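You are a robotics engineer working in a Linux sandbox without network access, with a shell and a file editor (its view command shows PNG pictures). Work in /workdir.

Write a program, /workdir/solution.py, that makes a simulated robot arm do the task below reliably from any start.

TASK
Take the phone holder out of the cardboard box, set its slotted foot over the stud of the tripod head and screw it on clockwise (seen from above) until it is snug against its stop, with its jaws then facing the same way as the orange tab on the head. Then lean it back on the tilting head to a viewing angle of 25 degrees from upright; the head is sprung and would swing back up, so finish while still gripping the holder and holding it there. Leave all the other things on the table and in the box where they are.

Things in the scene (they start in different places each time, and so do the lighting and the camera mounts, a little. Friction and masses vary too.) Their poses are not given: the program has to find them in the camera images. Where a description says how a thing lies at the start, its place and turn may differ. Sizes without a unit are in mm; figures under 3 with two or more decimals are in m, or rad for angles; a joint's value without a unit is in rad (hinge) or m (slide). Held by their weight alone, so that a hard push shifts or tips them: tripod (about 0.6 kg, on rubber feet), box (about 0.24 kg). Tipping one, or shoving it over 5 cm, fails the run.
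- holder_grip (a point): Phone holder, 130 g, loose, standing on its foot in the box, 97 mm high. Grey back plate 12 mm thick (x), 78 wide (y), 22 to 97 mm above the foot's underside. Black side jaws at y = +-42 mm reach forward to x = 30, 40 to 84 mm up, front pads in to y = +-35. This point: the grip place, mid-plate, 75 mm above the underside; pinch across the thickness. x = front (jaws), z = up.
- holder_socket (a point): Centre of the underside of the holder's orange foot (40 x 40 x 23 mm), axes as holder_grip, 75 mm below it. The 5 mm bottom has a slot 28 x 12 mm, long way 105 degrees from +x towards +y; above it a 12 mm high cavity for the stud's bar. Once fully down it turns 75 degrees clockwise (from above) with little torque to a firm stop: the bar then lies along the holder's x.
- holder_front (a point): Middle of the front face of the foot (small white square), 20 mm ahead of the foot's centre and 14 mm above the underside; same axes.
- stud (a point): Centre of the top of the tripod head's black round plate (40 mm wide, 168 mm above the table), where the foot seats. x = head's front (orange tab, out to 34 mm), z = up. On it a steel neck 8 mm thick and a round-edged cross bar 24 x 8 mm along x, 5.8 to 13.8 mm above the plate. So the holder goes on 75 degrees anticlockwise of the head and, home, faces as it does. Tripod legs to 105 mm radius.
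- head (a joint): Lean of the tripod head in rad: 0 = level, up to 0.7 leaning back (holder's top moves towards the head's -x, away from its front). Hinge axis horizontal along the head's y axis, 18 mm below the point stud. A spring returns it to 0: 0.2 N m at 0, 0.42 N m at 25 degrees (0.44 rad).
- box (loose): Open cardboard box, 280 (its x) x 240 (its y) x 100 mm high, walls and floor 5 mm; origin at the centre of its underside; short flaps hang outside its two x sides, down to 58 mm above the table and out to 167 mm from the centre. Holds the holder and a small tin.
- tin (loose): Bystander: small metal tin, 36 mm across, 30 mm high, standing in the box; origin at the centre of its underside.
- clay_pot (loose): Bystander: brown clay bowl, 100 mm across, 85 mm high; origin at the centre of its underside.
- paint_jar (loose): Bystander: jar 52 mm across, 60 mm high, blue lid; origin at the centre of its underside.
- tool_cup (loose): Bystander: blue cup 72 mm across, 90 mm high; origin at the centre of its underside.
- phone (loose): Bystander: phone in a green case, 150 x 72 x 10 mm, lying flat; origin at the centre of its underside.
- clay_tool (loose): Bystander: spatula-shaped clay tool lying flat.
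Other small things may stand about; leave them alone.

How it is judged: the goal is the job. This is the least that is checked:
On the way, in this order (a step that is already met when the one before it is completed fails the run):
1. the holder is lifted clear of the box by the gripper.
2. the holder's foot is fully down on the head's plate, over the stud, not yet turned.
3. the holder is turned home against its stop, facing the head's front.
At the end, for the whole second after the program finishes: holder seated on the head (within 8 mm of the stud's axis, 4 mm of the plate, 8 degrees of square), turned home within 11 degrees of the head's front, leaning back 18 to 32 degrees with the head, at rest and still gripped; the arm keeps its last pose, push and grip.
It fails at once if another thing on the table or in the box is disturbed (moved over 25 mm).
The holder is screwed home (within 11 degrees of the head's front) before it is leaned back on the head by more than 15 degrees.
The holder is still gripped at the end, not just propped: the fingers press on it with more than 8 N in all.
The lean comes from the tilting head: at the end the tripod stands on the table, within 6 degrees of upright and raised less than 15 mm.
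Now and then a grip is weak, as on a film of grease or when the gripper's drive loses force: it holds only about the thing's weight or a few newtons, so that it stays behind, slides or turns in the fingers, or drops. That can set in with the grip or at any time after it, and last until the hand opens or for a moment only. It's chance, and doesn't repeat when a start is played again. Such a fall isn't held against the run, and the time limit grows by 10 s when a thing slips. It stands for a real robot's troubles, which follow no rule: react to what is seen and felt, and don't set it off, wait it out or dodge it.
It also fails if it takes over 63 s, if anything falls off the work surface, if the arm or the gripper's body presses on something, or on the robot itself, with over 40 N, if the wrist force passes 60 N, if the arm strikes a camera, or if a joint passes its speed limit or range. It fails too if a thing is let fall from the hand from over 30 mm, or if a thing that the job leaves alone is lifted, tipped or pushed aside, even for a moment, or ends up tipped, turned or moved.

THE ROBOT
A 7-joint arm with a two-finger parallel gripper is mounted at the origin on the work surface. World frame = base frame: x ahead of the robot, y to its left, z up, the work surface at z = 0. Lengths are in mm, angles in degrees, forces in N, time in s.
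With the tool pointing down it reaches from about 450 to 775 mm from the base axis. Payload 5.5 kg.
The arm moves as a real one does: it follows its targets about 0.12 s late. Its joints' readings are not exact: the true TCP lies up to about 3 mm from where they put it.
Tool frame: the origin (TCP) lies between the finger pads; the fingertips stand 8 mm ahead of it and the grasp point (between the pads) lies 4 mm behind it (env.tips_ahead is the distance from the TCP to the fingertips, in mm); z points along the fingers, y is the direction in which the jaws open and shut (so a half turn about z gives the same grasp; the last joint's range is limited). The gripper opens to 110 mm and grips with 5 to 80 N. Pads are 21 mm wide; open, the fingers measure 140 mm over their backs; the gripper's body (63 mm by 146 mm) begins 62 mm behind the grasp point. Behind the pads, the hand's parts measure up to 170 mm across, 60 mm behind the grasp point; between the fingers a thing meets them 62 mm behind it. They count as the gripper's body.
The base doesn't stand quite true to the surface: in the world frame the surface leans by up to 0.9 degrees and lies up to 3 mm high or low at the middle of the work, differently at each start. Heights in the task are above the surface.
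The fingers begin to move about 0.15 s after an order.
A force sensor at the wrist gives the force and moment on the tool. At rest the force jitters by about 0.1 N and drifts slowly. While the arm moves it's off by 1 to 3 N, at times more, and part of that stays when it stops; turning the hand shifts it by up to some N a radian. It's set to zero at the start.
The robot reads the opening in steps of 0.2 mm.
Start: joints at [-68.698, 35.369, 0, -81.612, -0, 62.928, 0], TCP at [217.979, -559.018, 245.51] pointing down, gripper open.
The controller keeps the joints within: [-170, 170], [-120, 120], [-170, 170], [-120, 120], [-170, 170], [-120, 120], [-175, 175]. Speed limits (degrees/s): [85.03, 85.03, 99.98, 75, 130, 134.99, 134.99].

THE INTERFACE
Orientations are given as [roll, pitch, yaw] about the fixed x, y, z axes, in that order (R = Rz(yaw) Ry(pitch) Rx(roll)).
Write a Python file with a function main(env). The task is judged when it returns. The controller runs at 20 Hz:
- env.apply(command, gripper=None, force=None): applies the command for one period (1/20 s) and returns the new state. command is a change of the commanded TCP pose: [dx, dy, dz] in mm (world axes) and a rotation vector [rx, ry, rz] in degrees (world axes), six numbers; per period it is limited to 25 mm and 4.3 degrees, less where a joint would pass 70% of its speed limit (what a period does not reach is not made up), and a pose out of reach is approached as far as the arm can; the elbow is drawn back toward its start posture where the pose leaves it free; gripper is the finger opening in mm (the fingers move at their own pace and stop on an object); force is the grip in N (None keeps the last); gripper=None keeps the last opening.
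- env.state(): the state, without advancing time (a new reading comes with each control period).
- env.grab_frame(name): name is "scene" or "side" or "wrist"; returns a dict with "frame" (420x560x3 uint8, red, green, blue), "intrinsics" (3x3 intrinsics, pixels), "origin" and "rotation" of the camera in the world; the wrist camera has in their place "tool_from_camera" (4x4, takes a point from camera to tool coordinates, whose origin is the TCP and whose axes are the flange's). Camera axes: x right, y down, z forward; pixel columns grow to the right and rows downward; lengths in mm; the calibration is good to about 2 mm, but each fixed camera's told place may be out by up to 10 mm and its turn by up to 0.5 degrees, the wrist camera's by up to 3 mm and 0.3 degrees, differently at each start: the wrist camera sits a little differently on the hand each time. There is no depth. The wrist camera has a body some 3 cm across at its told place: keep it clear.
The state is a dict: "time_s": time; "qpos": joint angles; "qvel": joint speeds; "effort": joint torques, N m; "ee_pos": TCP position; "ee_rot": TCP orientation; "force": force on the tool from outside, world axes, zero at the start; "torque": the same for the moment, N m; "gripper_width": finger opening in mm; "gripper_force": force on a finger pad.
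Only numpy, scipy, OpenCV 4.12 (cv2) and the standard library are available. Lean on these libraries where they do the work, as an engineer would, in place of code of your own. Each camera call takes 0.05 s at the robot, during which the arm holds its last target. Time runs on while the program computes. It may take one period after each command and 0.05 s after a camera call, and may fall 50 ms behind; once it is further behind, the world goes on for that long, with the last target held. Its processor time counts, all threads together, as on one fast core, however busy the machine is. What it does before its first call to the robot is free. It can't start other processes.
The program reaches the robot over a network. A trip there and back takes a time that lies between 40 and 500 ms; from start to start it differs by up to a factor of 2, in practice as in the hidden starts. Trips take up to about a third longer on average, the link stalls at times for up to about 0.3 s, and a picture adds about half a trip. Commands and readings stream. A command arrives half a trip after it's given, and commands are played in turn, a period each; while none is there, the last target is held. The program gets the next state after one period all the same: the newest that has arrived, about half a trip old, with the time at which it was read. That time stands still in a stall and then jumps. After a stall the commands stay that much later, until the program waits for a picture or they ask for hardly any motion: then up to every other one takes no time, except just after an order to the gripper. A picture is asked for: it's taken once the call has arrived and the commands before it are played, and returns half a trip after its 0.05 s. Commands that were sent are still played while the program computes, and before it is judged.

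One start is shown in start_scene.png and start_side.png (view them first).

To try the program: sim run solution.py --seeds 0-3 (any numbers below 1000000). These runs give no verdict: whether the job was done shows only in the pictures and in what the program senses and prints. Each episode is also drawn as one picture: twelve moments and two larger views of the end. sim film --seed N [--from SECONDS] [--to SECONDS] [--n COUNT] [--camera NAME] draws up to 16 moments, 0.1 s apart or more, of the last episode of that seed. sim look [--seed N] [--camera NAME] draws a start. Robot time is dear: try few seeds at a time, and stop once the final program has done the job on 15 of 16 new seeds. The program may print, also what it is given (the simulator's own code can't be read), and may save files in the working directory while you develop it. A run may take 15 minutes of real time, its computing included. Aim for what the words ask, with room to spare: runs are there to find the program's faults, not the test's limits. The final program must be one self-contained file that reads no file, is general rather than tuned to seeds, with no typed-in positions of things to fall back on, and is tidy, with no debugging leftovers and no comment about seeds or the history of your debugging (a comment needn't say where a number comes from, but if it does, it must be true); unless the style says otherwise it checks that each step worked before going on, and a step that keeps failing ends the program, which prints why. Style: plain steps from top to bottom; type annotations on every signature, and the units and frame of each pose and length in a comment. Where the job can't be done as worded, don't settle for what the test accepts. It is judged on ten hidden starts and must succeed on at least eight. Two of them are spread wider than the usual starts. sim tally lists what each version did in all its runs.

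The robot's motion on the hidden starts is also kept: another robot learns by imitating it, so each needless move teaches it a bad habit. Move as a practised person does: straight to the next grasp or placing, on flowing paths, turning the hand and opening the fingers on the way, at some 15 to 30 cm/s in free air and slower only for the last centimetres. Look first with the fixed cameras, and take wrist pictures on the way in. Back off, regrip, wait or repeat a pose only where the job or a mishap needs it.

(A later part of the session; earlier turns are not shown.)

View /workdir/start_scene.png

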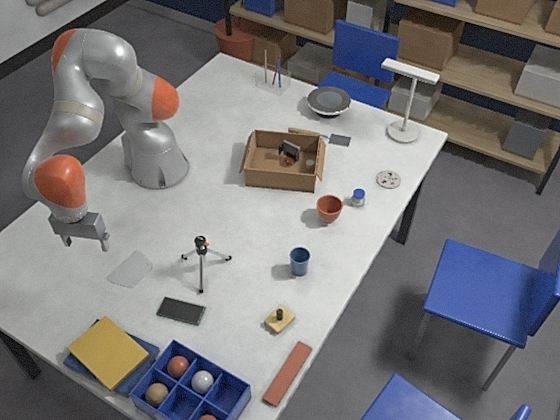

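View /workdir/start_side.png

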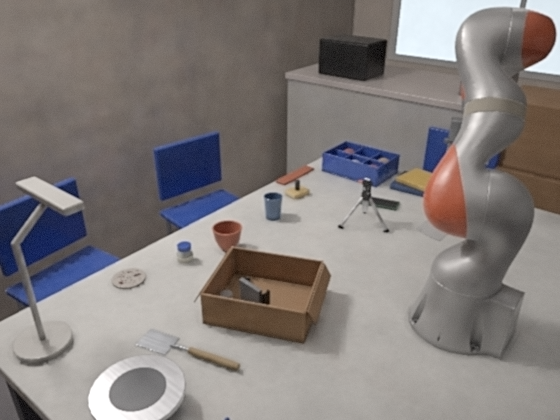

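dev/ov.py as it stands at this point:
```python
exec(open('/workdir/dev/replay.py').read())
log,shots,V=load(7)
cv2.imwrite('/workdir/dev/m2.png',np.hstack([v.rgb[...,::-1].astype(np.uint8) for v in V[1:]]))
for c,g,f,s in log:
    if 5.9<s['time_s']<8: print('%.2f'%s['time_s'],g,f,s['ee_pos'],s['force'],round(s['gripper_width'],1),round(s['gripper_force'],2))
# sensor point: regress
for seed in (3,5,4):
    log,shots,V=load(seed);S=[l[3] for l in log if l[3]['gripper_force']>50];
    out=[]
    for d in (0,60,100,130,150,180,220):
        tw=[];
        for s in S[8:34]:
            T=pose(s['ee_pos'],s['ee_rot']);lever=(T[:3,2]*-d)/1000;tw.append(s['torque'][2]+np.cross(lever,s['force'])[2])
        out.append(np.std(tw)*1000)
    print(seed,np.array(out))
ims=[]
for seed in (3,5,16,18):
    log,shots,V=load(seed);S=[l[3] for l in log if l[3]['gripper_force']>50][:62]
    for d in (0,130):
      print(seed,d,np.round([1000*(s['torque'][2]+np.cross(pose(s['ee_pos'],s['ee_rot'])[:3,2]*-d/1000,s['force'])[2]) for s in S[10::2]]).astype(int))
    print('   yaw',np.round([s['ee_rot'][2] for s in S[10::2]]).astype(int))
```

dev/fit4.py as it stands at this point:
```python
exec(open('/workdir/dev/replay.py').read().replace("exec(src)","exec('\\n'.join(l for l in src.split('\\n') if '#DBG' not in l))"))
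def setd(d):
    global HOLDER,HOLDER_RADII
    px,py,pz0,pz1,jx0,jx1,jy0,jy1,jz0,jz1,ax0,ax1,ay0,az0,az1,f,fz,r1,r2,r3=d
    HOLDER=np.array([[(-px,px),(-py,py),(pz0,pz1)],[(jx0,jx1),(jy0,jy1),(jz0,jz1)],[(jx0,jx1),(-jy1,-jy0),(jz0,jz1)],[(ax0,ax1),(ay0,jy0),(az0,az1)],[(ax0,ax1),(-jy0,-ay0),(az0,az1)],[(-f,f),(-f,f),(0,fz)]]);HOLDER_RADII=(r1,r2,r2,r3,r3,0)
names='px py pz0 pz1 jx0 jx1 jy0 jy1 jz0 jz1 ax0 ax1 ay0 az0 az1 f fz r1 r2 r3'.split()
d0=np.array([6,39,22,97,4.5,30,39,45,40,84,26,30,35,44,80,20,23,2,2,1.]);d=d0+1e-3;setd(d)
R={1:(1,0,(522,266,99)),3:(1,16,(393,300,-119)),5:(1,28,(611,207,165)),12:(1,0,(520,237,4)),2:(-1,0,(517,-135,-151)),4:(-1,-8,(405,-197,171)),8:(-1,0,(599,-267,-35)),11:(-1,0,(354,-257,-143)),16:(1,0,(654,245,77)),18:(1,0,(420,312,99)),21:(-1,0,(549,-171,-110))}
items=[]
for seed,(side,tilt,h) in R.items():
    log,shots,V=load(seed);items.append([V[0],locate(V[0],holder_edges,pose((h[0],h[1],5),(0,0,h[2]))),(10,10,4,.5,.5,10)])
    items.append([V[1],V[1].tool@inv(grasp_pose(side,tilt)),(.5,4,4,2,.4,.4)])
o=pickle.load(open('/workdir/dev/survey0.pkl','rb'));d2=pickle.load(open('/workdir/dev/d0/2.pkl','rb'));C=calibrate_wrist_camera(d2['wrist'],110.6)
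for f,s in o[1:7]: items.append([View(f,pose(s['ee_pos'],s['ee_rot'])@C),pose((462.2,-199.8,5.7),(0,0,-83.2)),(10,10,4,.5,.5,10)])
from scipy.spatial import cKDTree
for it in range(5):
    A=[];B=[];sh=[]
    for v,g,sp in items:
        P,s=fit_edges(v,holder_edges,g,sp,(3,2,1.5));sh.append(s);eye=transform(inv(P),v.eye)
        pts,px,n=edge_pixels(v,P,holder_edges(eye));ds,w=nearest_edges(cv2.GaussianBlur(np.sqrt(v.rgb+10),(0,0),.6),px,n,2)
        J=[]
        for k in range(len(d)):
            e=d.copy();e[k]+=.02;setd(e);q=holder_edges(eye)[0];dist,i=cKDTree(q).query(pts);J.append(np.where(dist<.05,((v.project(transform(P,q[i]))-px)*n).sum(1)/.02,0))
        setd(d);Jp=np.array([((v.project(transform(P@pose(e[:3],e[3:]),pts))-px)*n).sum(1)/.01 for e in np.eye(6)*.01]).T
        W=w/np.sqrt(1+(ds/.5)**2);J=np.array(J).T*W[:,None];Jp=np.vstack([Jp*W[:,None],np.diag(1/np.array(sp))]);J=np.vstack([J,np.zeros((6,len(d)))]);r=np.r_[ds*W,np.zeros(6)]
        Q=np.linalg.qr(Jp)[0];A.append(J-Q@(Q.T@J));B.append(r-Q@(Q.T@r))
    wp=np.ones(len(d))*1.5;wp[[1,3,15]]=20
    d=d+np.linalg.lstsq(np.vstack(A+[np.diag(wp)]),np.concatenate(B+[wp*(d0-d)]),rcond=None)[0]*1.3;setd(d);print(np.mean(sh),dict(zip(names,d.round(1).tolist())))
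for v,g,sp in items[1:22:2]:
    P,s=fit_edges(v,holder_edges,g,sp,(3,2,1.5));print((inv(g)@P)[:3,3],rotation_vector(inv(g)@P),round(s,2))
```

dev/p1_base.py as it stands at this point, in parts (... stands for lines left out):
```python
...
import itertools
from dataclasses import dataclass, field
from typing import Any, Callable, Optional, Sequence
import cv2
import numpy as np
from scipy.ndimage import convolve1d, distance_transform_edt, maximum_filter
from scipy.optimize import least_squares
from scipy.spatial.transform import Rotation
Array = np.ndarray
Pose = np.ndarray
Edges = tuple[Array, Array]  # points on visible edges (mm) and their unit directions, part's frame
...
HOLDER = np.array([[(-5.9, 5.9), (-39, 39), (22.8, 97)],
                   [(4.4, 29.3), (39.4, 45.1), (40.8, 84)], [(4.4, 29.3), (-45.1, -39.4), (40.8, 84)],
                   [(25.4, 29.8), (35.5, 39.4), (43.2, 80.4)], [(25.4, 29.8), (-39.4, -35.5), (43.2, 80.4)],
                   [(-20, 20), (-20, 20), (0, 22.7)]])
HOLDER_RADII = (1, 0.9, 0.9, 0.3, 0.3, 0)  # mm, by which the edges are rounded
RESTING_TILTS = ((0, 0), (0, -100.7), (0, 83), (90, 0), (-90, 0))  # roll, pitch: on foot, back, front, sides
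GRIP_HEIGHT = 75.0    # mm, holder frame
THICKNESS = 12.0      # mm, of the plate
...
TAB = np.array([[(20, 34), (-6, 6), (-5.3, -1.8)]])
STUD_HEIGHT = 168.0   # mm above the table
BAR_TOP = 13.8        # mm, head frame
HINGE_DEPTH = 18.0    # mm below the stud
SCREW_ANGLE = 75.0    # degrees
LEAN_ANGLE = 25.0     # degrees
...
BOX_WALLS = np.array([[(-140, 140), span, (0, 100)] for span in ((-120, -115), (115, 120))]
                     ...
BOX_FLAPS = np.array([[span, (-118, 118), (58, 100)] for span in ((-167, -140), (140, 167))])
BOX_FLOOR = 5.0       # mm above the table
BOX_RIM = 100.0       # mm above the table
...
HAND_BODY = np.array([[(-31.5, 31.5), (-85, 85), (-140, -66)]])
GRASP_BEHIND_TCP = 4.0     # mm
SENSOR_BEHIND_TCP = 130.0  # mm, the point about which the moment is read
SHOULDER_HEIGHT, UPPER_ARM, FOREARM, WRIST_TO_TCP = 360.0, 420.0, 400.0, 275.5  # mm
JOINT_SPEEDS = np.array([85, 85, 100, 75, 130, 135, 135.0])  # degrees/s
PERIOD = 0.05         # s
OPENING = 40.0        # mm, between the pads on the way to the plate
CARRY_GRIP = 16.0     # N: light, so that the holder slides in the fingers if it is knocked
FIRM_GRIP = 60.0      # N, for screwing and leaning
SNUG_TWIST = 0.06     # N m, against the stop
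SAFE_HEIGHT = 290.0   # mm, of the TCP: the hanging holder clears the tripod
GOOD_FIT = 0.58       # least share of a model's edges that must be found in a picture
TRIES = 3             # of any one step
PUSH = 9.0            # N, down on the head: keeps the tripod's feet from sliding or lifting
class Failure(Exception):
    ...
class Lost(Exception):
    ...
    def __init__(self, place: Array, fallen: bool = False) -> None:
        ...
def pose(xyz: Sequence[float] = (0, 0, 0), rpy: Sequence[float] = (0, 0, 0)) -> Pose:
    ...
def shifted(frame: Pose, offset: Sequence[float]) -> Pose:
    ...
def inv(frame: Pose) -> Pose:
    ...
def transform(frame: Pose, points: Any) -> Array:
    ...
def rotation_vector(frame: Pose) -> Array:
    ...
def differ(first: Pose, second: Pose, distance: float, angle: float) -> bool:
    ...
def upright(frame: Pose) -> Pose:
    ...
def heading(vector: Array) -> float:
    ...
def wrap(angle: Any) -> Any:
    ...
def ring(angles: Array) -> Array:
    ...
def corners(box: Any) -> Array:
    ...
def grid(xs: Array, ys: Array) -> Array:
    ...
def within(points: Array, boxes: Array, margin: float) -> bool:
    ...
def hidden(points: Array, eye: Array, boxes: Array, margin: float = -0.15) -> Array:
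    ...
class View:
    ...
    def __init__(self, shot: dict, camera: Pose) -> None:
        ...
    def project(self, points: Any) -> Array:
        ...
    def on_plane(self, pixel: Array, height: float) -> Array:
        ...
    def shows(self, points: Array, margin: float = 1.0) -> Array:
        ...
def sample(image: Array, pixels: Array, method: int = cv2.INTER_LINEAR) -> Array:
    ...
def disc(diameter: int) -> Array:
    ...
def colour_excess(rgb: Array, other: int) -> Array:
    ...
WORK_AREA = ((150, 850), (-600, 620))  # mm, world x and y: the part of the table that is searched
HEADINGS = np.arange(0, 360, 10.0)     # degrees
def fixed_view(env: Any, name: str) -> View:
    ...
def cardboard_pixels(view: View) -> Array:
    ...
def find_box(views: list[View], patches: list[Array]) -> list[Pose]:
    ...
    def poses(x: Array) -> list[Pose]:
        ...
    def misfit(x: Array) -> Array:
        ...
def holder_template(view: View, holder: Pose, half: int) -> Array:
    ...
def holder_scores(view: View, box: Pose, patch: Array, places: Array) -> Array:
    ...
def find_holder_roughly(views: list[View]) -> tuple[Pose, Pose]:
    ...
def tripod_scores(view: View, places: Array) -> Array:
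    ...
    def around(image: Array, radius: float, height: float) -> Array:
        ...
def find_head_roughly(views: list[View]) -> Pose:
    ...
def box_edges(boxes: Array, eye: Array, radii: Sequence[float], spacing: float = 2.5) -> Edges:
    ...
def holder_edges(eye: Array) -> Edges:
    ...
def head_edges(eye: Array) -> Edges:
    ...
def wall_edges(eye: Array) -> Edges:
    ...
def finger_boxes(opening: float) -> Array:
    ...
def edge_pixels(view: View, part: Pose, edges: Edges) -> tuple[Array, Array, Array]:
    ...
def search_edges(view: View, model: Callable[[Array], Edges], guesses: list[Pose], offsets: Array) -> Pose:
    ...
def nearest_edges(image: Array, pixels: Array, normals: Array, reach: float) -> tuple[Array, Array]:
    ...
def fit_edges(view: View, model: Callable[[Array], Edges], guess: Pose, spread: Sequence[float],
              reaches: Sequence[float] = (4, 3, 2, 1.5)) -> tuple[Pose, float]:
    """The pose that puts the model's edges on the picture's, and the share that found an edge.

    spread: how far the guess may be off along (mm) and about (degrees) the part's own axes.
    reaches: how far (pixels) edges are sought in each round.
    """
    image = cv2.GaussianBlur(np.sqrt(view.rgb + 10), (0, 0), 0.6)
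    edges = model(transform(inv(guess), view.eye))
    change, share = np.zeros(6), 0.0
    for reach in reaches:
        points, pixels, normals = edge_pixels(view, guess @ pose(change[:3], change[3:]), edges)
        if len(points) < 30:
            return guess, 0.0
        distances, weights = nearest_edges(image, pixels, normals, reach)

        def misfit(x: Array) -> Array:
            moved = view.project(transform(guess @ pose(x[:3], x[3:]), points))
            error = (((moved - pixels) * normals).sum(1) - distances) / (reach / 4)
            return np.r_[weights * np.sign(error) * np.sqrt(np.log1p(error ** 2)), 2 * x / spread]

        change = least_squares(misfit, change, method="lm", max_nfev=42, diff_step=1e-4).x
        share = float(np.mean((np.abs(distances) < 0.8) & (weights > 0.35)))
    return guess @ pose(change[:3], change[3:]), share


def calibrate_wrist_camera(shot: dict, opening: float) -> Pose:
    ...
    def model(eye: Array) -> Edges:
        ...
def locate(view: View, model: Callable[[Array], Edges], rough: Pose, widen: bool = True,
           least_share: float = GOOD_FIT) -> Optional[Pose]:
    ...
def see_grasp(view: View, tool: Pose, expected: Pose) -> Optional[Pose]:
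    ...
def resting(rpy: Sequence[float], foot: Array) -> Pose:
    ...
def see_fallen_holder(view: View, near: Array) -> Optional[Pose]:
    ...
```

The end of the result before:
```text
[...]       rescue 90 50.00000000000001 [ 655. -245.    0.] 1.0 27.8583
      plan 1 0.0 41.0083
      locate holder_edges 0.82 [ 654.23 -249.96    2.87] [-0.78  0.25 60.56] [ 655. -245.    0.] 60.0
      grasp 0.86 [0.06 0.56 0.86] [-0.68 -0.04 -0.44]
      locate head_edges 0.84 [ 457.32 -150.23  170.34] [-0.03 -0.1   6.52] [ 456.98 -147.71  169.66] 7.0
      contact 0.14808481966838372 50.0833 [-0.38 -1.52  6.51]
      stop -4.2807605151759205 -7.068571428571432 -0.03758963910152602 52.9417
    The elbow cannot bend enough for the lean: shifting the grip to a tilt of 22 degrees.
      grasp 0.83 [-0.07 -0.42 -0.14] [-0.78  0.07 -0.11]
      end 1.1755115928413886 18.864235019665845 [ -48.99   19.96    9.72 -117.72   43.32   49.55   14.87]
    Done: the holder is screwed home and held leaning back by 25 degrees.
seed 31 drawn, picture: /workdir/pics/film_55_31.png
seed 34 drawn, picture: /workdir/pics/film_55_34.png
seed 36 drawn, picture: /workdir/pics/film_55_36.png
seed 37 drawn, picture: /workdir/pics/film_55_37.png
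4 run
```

```bash
cd /workdir; cat > dev/ov.py <<'E'
exec(open('/workdir/dev/replay.py').read())
log,shots,V=load(31)
z=0
for c,g,f,s in log:
    if s['time_s']>47.3: z+=c[2];print('%.2f'%s['time_s'],g,f,round(z,2),s['ee_pos'],s['force'],s['torque'],round(s['gripper_force'],1))
head=pose((395.2,219.45,172.7),(0,0,-3.9))
for side in(1,-1):
  for t in range(0,-77,-12): print(side,t,joint_angles(np.array([on_head(head,-7,l)@grasp_pose(side,t) for l in(0,25)])).round().ravel())
# tripod feet in the final picture against the holder
def feet(v,T):
    g=cv2.GaussianBlur(v.rgb.mean(2),(0,0),2);out=[]
    for a in(60,180,300):
        p=transform(T,[*(98*ring(np.array(a*1.))[:2]),-160]);u=v.project(p)
        if not v.shows(p[None],8)[0] or min(u)<25 or u[0]>535: out.append(None);continue
        x,y=u.round().astype(int);w=g[y-22:y+23,x-22:x+23];m=w<w.min()+.3*(np.median(w)-w.min());q=np.argwhere(m)[:,::-1];c=np.array(cv2.minEnclosingCircle(q.astype(np.float32))[0])+[x-22,y-22]
        out.append(transform(inv(T),v.on_plane(c,p[2])))
    return out
for seed,side,tilt,h in[(1,1,0,(560.8,-214.9,167.8,17.9)),(2,-1,0,(542,192.9,168.9,-16.9)),(4,-1,-8,(444.8,202.9,172.1,-17)),(3,1,16,(504.6,-140.3,163.7,2.6)),(16,1,0,(390.7,-200.9,172,-6.5)),(18,1,0,(401.6,-281.3,167.2,-16.65)),(21,-1,0,(432.7,322.6,168.6,-16.9)),(34,1,0,(550,214.7,166.3,5.7)),(37,-1,0,(457.3,-150.2,170.3,6.5))]:
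    log,shots,V=load(seed);T=pose(h[:3],(0,0,h[3]));a=V[-2];a.cover.append((a.tool@inv(grasp_pose(side,tilt)),HOLDER));b=V[-1];b.cover.append((on_head(T,-3,25),HOLDER))
    f=lambda F:[None if p is None else (round(wrap(heading(p)-k),1),round(float(np.hypot(*p[:2])))) for p,k in zip(F,(60,180,300))]
    print(seed,'aim',f(feet(a,T)),'end',f(feet(b,T)),'turn',round(heading((inv(T)@b.tool)[:3,1]*side),1))
E
python3 dev/ov.py
```

```text
47.32 None None -2.45 [ 494.81 -353.53  263.79] [-1.9  -3.03 -0.96] [-0.06  0.06  0.04] 16.0
47.37 None None -4.52 [ 489.08 -355.78  260.93] [-1.63 -2.72 -0.36] [-0.07  0.09  0.04] 16.0
47.42 None None -6.24 [ 484.75 -357.41  258.05] [-2.82 -2.6  -0.34] [-0.07  0.09  0.04] 16.0
47.47 None None -7.73 [ 481.94 -358.45  255.21] [-1.84 -3.51 -1.4 ] [-0.06  0.07  0.06] 16.0
47.52 None None -9.14 [ 480.4  -358.98  252.52] [-1.6  -2.99 -0.78] [-0.06  0.05  0.04] 16.0
47.57 None None -10.53 [ 479.71 -359.22  250.11] [-1.07 -2.84 -1.04] [-0.03  0.01  0.04] 16.0
47.61 None None -11.87 [ 479.48 -359.29  248.34] [-0.4  -2.98 -1.44] [-0.02 -0.01  0.04] 16.0
47.67 None None -13.05 [ 479.31 -359.3   246.17] [-0.46 -2.44 -1.01] [-0.02 -0.02  0.04] 16.0
47.71 None None -13.98 [ 479.27 -359.3   244.81] [-0.72 -2.42 -1.49] [-0.03 -0.01  0.04] 16.0
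47.77 None None -14.62 [ 479.25 -359.31  243.08] [-1.09 -2.43 -1.48] [-0.02 -0.01  0.04] 16.0
47.81 None None -15.01 [ 479.26 -359.31  241.9 ] [-1.17 -2.37 -1.06] [-0.   -0.01  0.05] 16.0
47.86 None None -15.28 [ 479.25 -359.31  240.57] [-0.36 -2.67 -1.21] [-0.02 -0.    0.05] 16.0
47.91 None None -15.5 [ 479.24 -359.3   239.38] [-0.99 -2.59 -1.1 ] [-0.04 -0.02  0.05] 16.0
47.95 None None -15.73 [ 479.23 -359.3   238.57] [-0.66 -2.65 -0.86] [-0.02 -0.02  0.05] 16.0
48.01 None None -15.95 [ 479.23 -359.3   237.7 ] [-0.62 -2.38 -1.02] [-0.03 -0.    0.05] 16.0
48.06 None None -16.18 [ 479.23 -359.29  237.2 ] [-0.81 -2.52 -0.81] [-0.02 -0.02  0.05] 16.0
48.11 None None -16.4 [ 479.25 -359.31  236.88] [-1.37 -2.4   3.71] [0.07 0.06 0.05] 16.0
48.15 None None -16.63 [ 479.3  -359.35  236.79] [-1.83 -1.76  7.8 ] [0.2  0.22 0.06] 16.0
48.20 None 60.0 -16.63 [ 479.33 -359.4   236.69] [-2.57 -1.64 12.06] [0.31 0.37 0.05] 16.0
48.25 None None -16.22 [ 479.36 -359.44  236.6 ] [-3.23 -1.5  15.67] [0.4  0.5  0.06] 16.0
48.31 None None -15.97 [ 479.4  -359.5   236.51] [-3.92 -1.77 19.83] [0.43 0.63 0.08] 16.0
48.37 None None -15.8 [ 479.41 -359.54  236.43] [-5.01 -0.64 25.  ] [0.64 0.88 0.08] 60.0
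48.42 None None -15.69 [ 479.43 -359.56  236.41] [-5.29 -0.51 26.1 ] [0.7  0.94 0.09] 60.0
48.46 None None -15.62 [ 479.42 -359.53  236.46] [-4.91 -0.59 23.05] [0.68 0.9  0.07] 60.0
48.50 None None -15.57 [ 479.39 -359.51  236.53] [-4.7  -0.91 19.33] [0.63 0.83 0.11] 60.0
48.55 None None -15.55 [ 479.36 -359.48  236.61] [-3.31 -1.23 15.53] [0.48 0.6  0.11] 60.0
48.60 None None -15.53 [ 479.41 -359.44  236.67] [-2.37 -2.07 12.71] [0.35 0.36 0.1 ] 60.0
48.64 None None -15.51 [ 479.4  -359.46  236.71] [-1.8  -1.42 10.61] [0.33 0.19 0.1 ] 60.0
48.69 None None -15.51 [ 479.37 -359.48  236.73] [-1.93 -1.61  9.35] [0.3  0.12 0.08] 60.0
48.76 None None -15.5 [ 479.32 -359.52  236.77] [-1.51 -2.25  8.5 ] [0.29 0.13 0.1 ] 60.0
48.82 None None -15.49 [ 479.28 -359.55  236.78] [-2.09 -1.6   8.29] [0.31 0.13 0.07] 60.0
48.87 None None -15.48 [ 479.22 -359.58  236.77] [-2.37 -1.49  8.59] [0.33 0.12 0.08] 60.0
48.92 None None -15.48 [ 479.14 -359.64  236.75] [-2.14 -1.14  8.75] [0.35 0.1  0.08] 60.0
48.97 None None -15.48 [ 479.02 -359.71  236.67] [-3.02 -1.93 12.28] [0.39 0.07 0.08] 60.0
49.01 None None -15.48 [ 478.91 -359.77  236.58] [-2.17 -1.38 15.6 ] [0.4  0.03 0.09] 60.0
49.05 None None -15.5 [ 478.83 -359.79  236.47] [-1.83 -1.14 20.24] [ 0.44 -0.01  0.09] 60.0
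49.12 None None -15.51 [ 478.71 -359.84  236.31] [-1.87 -1.47 27.56] [ 0.48 -0.11  0.11] 60.0
49.15 None None -15.52 [ 478.62 -359.86  236.14] [-2.08 -1.4  29.94] [ 0.51 -0.15  0.13] 60.0
49.22 None None -15.57 [ 478.45 -359.93  235.98] [-1.77 -1.64 36.66] [ 0.58 -0.27  0.15] 60.0
49.25 None None -15.61 [ 478.34 -359.99  235.89] [-1.57 -1.24 41.23] [ 0.62 -0.34  0.16] 60.1
49.32 None None -15.64 [ 478.12 -360.11  235.71] [-1.23 -1.77 48.69] [ 0.69 -0.47  0.19] 60.1
49.37 None None -15.67 [ 477.93 -360.22  235.57] [-0.68 -1.36 54.99] [ 0.77 -0.57  0.21] 60.1
1 0 [  29.   18.    0. -109.   -0.   53.  130.   44.    8.    0. -129.  -37.   31.  174.]
1 -12 [  34.   23.    0. -102.   -9.   63.  140.   48.   14.    0. -121.  -37.   46.  178.]
1 -24 [  38.   29.    0.  -96.  -16.   74.  146.   51.   21.    0. -114.  -36.   60. -180.]
1 -36 [  41.   35.    0.  -90.  -21.   84.  150.   53.   28.    0. -106.  -35.   72. -179.]
1 -48 [  44.   42.    0.  -85.  -25.   95.  153.   53.   36.    0.  -99.  -35.   84. -178.]
1 -60 [  46.   49.    0.  -80.  -30.  105.  154.   53.   44.    0.  -92.  -34.   96. -178.]
1 -72 [  47.   55.    0.  -75.  -34.  114.  153.   53.   50.    0.  -86.  -34.  107. -178.]
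-1 0 [  29.   18.    0. -109.    0.   53.  -50.   44.    8.    0. -129.  -37.   31.   -6.]
-1 -12 [  34.   23.    0. -102.   -9.   63.  -40.   48.   14.    0. -121.  -37.   46.   -2.]
-1 -24 [  38.   29.    0.  -96.  -16.   74.  -34.   51.   21.    0. -114.  -36.   60.    0.]
-1 -36 [  41.   35.    0.  -90.  -21.   84.  -30.   53.   28.    0. -106.  -35.   72.    1.]
-1 -48 [ 44.  42.   0. -85. -25.  95. -27.  53.  36.   0. -99. -35.  84.   2.]
-1 -60 [ 46.  49.   0. -80. -30. 105. -26.  53.  44.   0. -92. -34.  96.   2.]
-1 -72 [ 47.  55.   0. -75. -34. 114. -27.  53.  50.   0. -86. -34. 107.   2.]
1 aim [(-0.7, 96), (-0.1, 84), (-0.5, 97)] end [None, (0.6, 95), (-2.3, 91)] turn -2.7
2 aim [(0.5, 101), (-0.3, 96), None] end [(2.1, 95), (-0.4, 98), None] turn -3.2
4 aim [(-0.5, 99), None, None] end [(2.2, 92), (-1.1, 95), None] turn -3.2
3 aim [(-1.4, 97), (-4.2, 78), None] end [None, (2.5, 92), (0.3, 94)] turn -2.8
16 aim [(0.2, 97), (-5.0, 64), (0.8, 92)] end [(6.4, 125), (2.2, 94), None] turn -3.3
18 aim [(-2.3, 99), (-1.5, 95), (1.8, 98)] end [None, (1.1, 90), None] turn -3.3
21 aim [(1.2, 93), (1.2, 100), None] end [(2.3, 90), (2.0, 101), None] turn -2.9
34 aim [(1.0, 99), None, (0.0, 97)] end [None, (-1.9, 98), (-1.1, 89)] turn -7.8
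37 aim [(0.2, 96), None, (0.0, 101)] end [None, (4.1, 97), None] turn 172.2
```

```bash
cd /workdir; cat > dev/ov.py <<'E'
exec(open('/workdir/dev/replay.py').read())
log,shots,V=load(31)
for c,g,f,s in log[::25]: print('%.2f'%s['time_s'],s['qpos'].round())
for c,g,f,s in log:
    if s['time_s']>48.3: print('%.2f'%s['time_s'],c,s['ee_pos'],s['ee_rot'],s['qpos'].round(1),s['qvel'].round())
E
python3 dev/ov.py
```

```text
1.31 [-69.  35.   0. -82.  -0.  63.  -0.]
2.56 [-47.  34.   0. -85.  -0.  61.  31.]
3.80 [-12.  33.   1. -89.  -0.  57.  81.]
5.49 [  9.  37.   0. -94.  -0.  49. 110.]
6.75 [ 11.  45.  -2. -93.   2.  41. 120.]
8.00 [ -3.  31.   3. -89.  -2.  60.  87.]
9.24 [-35.  28.   9. -88.  -4.  65.  -0.]
12.73 [-28.  28.   8. -87.  -4.  65.  -9.]
13.97 [-26.  21.  -9. -98.   5.  62.  58.]
15.22 [ -25.   16.  -20. -111.    7.   52.  132.]
16.48 [ -35.   42.   -8. -116.   17.   21.  125.]
17.73 [ -35.   38.   -9. -116.   14.   24.  127.]
18.98 [ -29.   13.   -9. -108.    3.   57.  127.]
20.23 [ -23.   28.    3. -110.    1.   40.  101.]
21.48 [ -22.   42.    2. -110.    0.   26.  101.]
22.73 [ -22.   45.    2. -110.    1.   24.  101.]
23.98 [ -22.   38.    2. -111.    1.   29.  100.]
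25.21 [ -22.   16.    2. -103.    1.   59.  101.]
28.77 [ -31.   19.    6. -103.   20.   60.   80.]
30.02 [ -56.   46.   11. -108.   49.   53.   34.]
31.27 [ -57.   58.   16. -106.   51.   43.   30.]
32.53 [ -57.   36.   18. -110.   46.   55.   46.]
33.78 [-25.  29.   9. -85.  -6.  65.  77.]
35.03 [ 12.  40. -22. -99. -74.  32. 120.]
36.27 [ 15.  58. -27. -97. -88.  25. 148.]
37.52 [ 14.  61. -26. -96. -92.  26. 152.]
38.77 [ 13.  62. -24. -96. -93.  28. 153.]
40.02 [  14.   39.  -21. -103.  -77.   34.  126.]
41.27 [  2.  43. -11. -78. -35.  60. 101.]
42.98 [-19.  54.  -4. -63.   4.  64. 127.]
44.26 [-20.  61.  -2. -63.   3.  57. 128.]
45.51 [-21.  48.  -3. -62.   3.  70. 134.]
47.26 [-29.  36.  -9. -77.   6.  67. 158.]
48.50 [-33.  36.  -6. -82.   4.  62. 157.]
48.31 [-0.   -0.    0.26 -0.   -0.   -0.25] [ 479.4  -359.5   236.51] [179.83   0.38 -16.62] [-32.6  36.2  -6.3 -81.9   3.9  62.4 157.1] [-2.  0.  2. -0. -1. -0.  1.]
48.37 [-0.01 -0.01  0.16 -0.   -0.   -0.63] [ 479.41 -359.54  236.43] [179.82   0.37 -16.62] [-32.7  36.2  -6.2 -81.9   3.8  62.4 157.2] [-2. -0.  2.  0. -1. -0.  1.]
48.42 [-0.01 -0.02  0.11 -0.   -0.   -1.14] [ 479.43 -359.56  236.41] [179.82   0.37 -16.62] [-32.8  36.2  -6.  -81.9   3.7  62.4 157.3] [-1. -0.  2.  0. -1. -0.  1.]
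48.46 [-0.02 -0.03  0.07 -0.   -0.   -1.71] [ 479.42 -359.53  236.46] [179.82   0.37 -16.64] [-32.8  36.2  -6.  -81.9   3.6  62.4 157.3] [-1. -0.  2.  0. -1.  0.  2.]
48.50 [-0.03 -0.04  0.05 -0.   -0.   -2.23] [ 479.39 -359.51  236.53] [179.83   0.38 -16.72] [-32.9  36.2  -5.9 -81.9   3.6  62.4 157.4] [-1. -0.  2.  0. -1.  0.  4.]
48.55 [-0.03 -0.04  0.03  0.    0.   -2.61] [ 479.36 -359.48  236.61] [179.83   0.38 -16.97] [-32.9  36.2  -5.8 -81.9   3.5  62.4 157.7] [-0. -0.  0.  0. -0.  0.  8.]
48.60 [-0.04 -0.05  0.02  0.    0.   -2.8 ] [ 479.41 -359.44  236.67] [179.83   0.38 -17.53] [-32.9  36.2  -5.9 -81.9   3.6  62.4 158.3] [ 1.  0. -1.  0.  1.  0. 14.]
48.64 [-0.04 -0.05  0.01  0.    0.   -2.86] [ 479.4  -359.46  236.71] [179.83   0.38 -18.33] [-32.8  36.2  -5.9 -81.9   3.6  62.5 159. ] [ 2.  0. -3.  0.  2.  0. 21.]
48.69 [-0.04 -0.04  0.01  0.    0.   -2.86] [ 479.37 -359.48  236.73] [179.84   0.38 -19.73] [-32.7  36.2  -6.1 -81.9   3.8  62.5 160.3] [ 3.  0. -5.  0.  4.  0. 30.]
48.76 [-0.04 -0.04  0.01  0.    0.   -2.86] [ 479.32 -359.52  236.77] [179.84   0.38 -22.35] [-32.4  36.2  -6.6 -81.8   4.1  62.5 162.7] [ 5.  1. -9.  0.  6.  1. 40.]
48.82 [-0.04 -0.04  0.01  0.    0.   -2.86] [ 479.28 -359.55  236.78] [179.84   0.39 -25.17] [-32.   36.3  -7.2 -81.8   4.5  62.6 165.2] [  7.   1. -11.   0.   8.   1.  46.]
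48.87 [-0.05 -0.04  0.01  0.    0.   -2.86] [ 479.22 -359.58  236.77] [179.84   0.39 -27.83] [-31.6  36.3  -7.9 -81.8   5.   62.6 167.5] [ 11.   1. -17.   0.  11.   1.  46.]
48.92 [-0.05 -0.03  0.01  0.    0.   -2.86] [ 479.14 -359.64  236.75] [179.85   0.4  -30.6 ] [-30.9  36.4  -9.  -81.8   5.7  62.7 169.8] [ 19.   2. -30.   0.  20.   2.  42.]
48.97 [-0.05 -0.03 -0.   -0.    0.   -2.86] [ 479.02 -359.71  236.67] [179.85   0.42 -33.39] [-29.7  36.5 -10.9 -81.8   7.1  62.8 171.6] [ 31.   4. -48.   0.  33.   3.  31.]
49.01 [-0.05 -0.03 -0.    0.   -0.   -2.86] [ 478.91 -359.77  236.58] [179.86   0.44 -35.53] [-28.2  36.7 -13.2 -81.8   8.6  62.9 172.7] [ 38.   6. -59.   0.  40.   4.  20.]
49.05 [-0.05 -0.03 -0.01  0.    0.   -2.86] [ 478.83 -359.79  236.47] [179.87   0.47 -37.43] [-26.6  37.  -15.8 -81.8  10.4  63.1 173.4] [ 41.   7. -64.   0.  44.   6.  13.]
49.12 [-0.05 -0.02 -0.01  0.    0.   -2.86] [ 478.71 -359.84  236.31] [179.87   0.51 -40.14] [-23.7  37.6 -20.2 -81.7  13.5  63.6 173.9] [ 43.  10. -68.   0.  48.   8.   6.]
49.15 [-0.05 -0.02 -0.01  0.    0.   -2.86] [ 478.62 -359.86  236.14] [179.87   0.54 -41.41] [-22.3  38.  -22.5 -81.7  15.1  63.8 174.1] [ 43.  11. -69.   0.  49.   9.   4.]
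49.22 [-0.06 -0.02 -0.05  0.    0.   -2.86] [ 478.45 -359.93  235.98] [179.88   0.58 -43.88] [-19.5  38.8 -27.1 -81.7  18.4  64.5 174.3] [ 42.  14. -70.   0.  50.  11.   2.]
49.25 [-0.06 -0.02 -0.04  0.    0.   -2.86] [ 478.34 -359.99  235.89] [179.88   0.6  -45.09] [-18.1  39.3 -29.5 -81.7  20.   64.9 174.4] [ 42.  16. -70.   0.  51.  12.   2.]
49.32 [-0.06 -0.01 -0.03  0.    0.   -2.86] [ 478.12 -360.11  235.71] [179.89   0.65 -47.5 ] [-15.3  40.4 -34.1 -81.7  23.5  65.7 174.5] [ 40.  18. -70.   0.  52.  14.   1.]
49.37 [-0.06 -0.01 -0.03  0.    0.   -2.86] [ 477.93 -360.22  235.57] [179.9    0.69 -49.31] [-13.3  41.4 -37.6 -81.7  26.1  66.5 174.5] [ 39.  21. -70.   0.  53.  16.   1.]
```

```bash
cd /workdir; cat > dev/ov.py <<'E'
exec(open('/workdir/dev/replay.py').read().replace("exec(src)","src='\\n'.join(l for l in src.split('\\n') if '#DBG' not in l);exec(src)"))
R={1:(1,0,1),3:(1,16,1),5:(1,28,1),12:(1,0,1),2:(-1,0,1),4:(-1,-8,1),8:(-1,0,1),11:(-1,0,1),16:(1,0,1),18:(1,0,1),21:(-1,0,1),7:(1,0,2),31:(-1,0,-1),34:(1,0,-2),36:(1,0,-2),37:(-1,0,-2)}
data=[]
for seed,(side,tilt,k) in R.items():
    log,shots,V=load(seed);v=V[k];S=[l[3] for l in log if l[3]['time_s']>v.s['time_s']];i=next(i for i,s in enumerate(S) if s['gripper_force']>50);s=S[i+7];f0=S[i-14]['force'][2]
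    T=pose(s['ee_pos'],s['ee_rot']);T[2,3]+=(s['force'][2]-f0)/50;data.append((seed,v,grasp_pose(side,tilt),T))
def ev(name):
    out=[]
    for seed,v,g,T in data:
        v.cover=v.cover[:1];G=see_grasp(v,v.tool,g);v.cover.append((v.tool@inv(G),HOLDER));foot=T@inv(G)
        H=locate(v,head_edges,pose((*foot[:2,3],168),(0,0,heading(foot[:3,0])-70)));out.append([foot[2,3]-H[2,3],(g@inv(G))[2,3],heading(H[:3,0])])
    out=np.array(out);print(name,out[:,0].round(1),out[:,0].mean().round(2),out[:,0].std().round(2),'inhand z',out[:,1].mean().round(2),out[:,1].std().round(2));return out
a=ev('sqrt')
for nm,new in[('lin','view.rgb / 22, (0, 0), 0.6'),('lin.9','view.rgb / 22, (0, 0), 0.3'),('sq','view.rgb**1.5 / 330, (0, 0), 0.6')]:
    exec(src.replace('np.sqrt(view.rgb + 10), (0, 0), 0.6',new));b=ev(nm);print((b-a)[:,2].round(1))
exec(src)
ims=[]
for seed,side,tilt in[(34,1,0),(37,-1,22),(2,-1,0),(21,-1,0)]:
    log,shots,V=load(seed);v=V[-1];G=see_grasp(v,v.tool,grasp_pose(side,tilt));H=v.tool@inv(G)
    c=v.project(transform(H,(20,0,-3))).astype(int);h=40;im=cv2.resize(v.rgb[c[1]-h:c[1]+h,c[0]-h:c[0]+h,::-1].astype(np.uint8),(560,560),interpolation=cv2.INTER_CUBIC)
    for t,col in((0,(0,255,0)),(7,(255,0,0))):
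        for u in v.project(transform(H@pose(rpy=(0,0,t)),corners([np.linspace(20,34,6),(-6,6),(-1.8,)]))): cv2.circle(im,tuple(np.round((u-c+h+.5)*7-.5).astype(int).tolist()),2,col,-1)
    ims.append(im)
cv2.imwrite('/workdir/dev/m2.png',np.hstack(ims))
E
OMP_NUM_THREADS=1 python3 dev/ov.py
```

View /workdir/dev/m2.png

```text
Traceback (most recent call last):
ValueError: not enough values to unpack (expected 2, got 0)

During handling of the above exception, another exception occurred:

Traceback (most recent call last):
  File "/workdir/dev/ov.py", line 13, in <module>
    a=ev('sqrt')
  File "/workdir/dev/ov.py", line 10, in ev
    v.cover=v.cover[:1];G=see_grasp(v,v.tool,g);v.cover.append((v.tool@inv(G),HOLDER));foot=T@inv(G)
                                                                       ~~~^^^
  File "<string>", line 89, in inv
numpy.linalg.LinAlgError: 0-dimensional array given. Array must be at least two-dimensional
```

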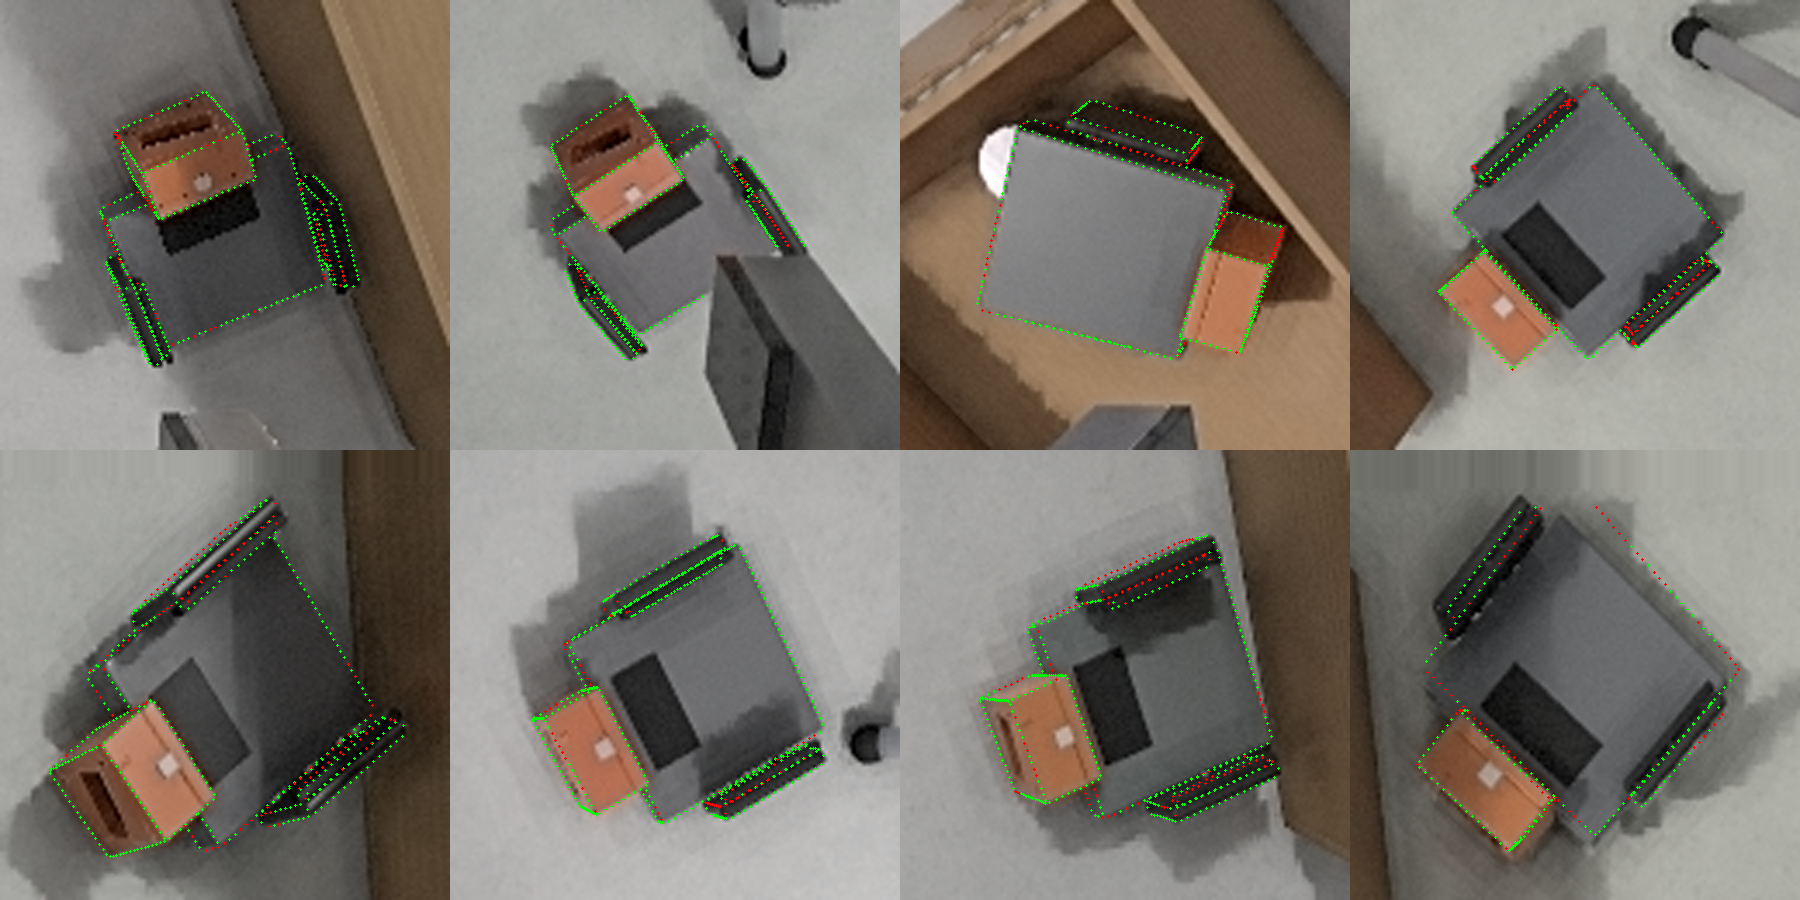

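```bash
cd /workdir; sed -i 's/G=see_grasp(v,v.tool,g);v.cover/G=see_grasp(v,v.tool,g)\n        if G is None: print("none",seed,fit_edges(v,holder_edges,v.tool@inv(g),(.5,4,4,3,.4,.4))[1]);continue\n        v.cover/' dev/ov.py; OMP_NUM_THREADS=1 python3 dev/ov.py
```

```text
none 37 0.48255813953488375
sqrt [ 2.7  1.7  2.   4.1  1.8  0.8  2.2 -0.   1.7  0.8  3.   1.6  4.2  2.3  3.6] 2.16 1.17 inhand z 0.89 0.47
none 37 0.4502923976608187
lin [ 2.8  1.6  1.9  3.6  1.8  0.7  2.  -0.   1.6  0.9  2.7  1.4  4.   2.1  3.5] 2.05 1.09 inhand z 0.98 0.48
[ 0.   0.1  0.1 -0.  -0.  -0.  -0.  -0.  -0.1  0.   0.   0.  -0.  -0.   0. ]
lin.9 [ 2.8  1.7  1.9  3.7  1.9  0.5  2.3 -0.6  1.9  1.3  2.6  1.5  3.1  2.5  3.5  4.5] 2.19 1.19 inhand z 1.33 1.08
Traceback (most recent call last):
  File "/workdir/dev/ov.py", line 17, in <module>
    exec(src.replace('np.sqrt(view.rgb + 10), (0, 0), 0.6',new));b=ev(nm);print((b-a)[:,2].round(1))
                                                                                 ~^~
ValueError: operands could not be broadcast together with shapes (16,3) (15,3)
```

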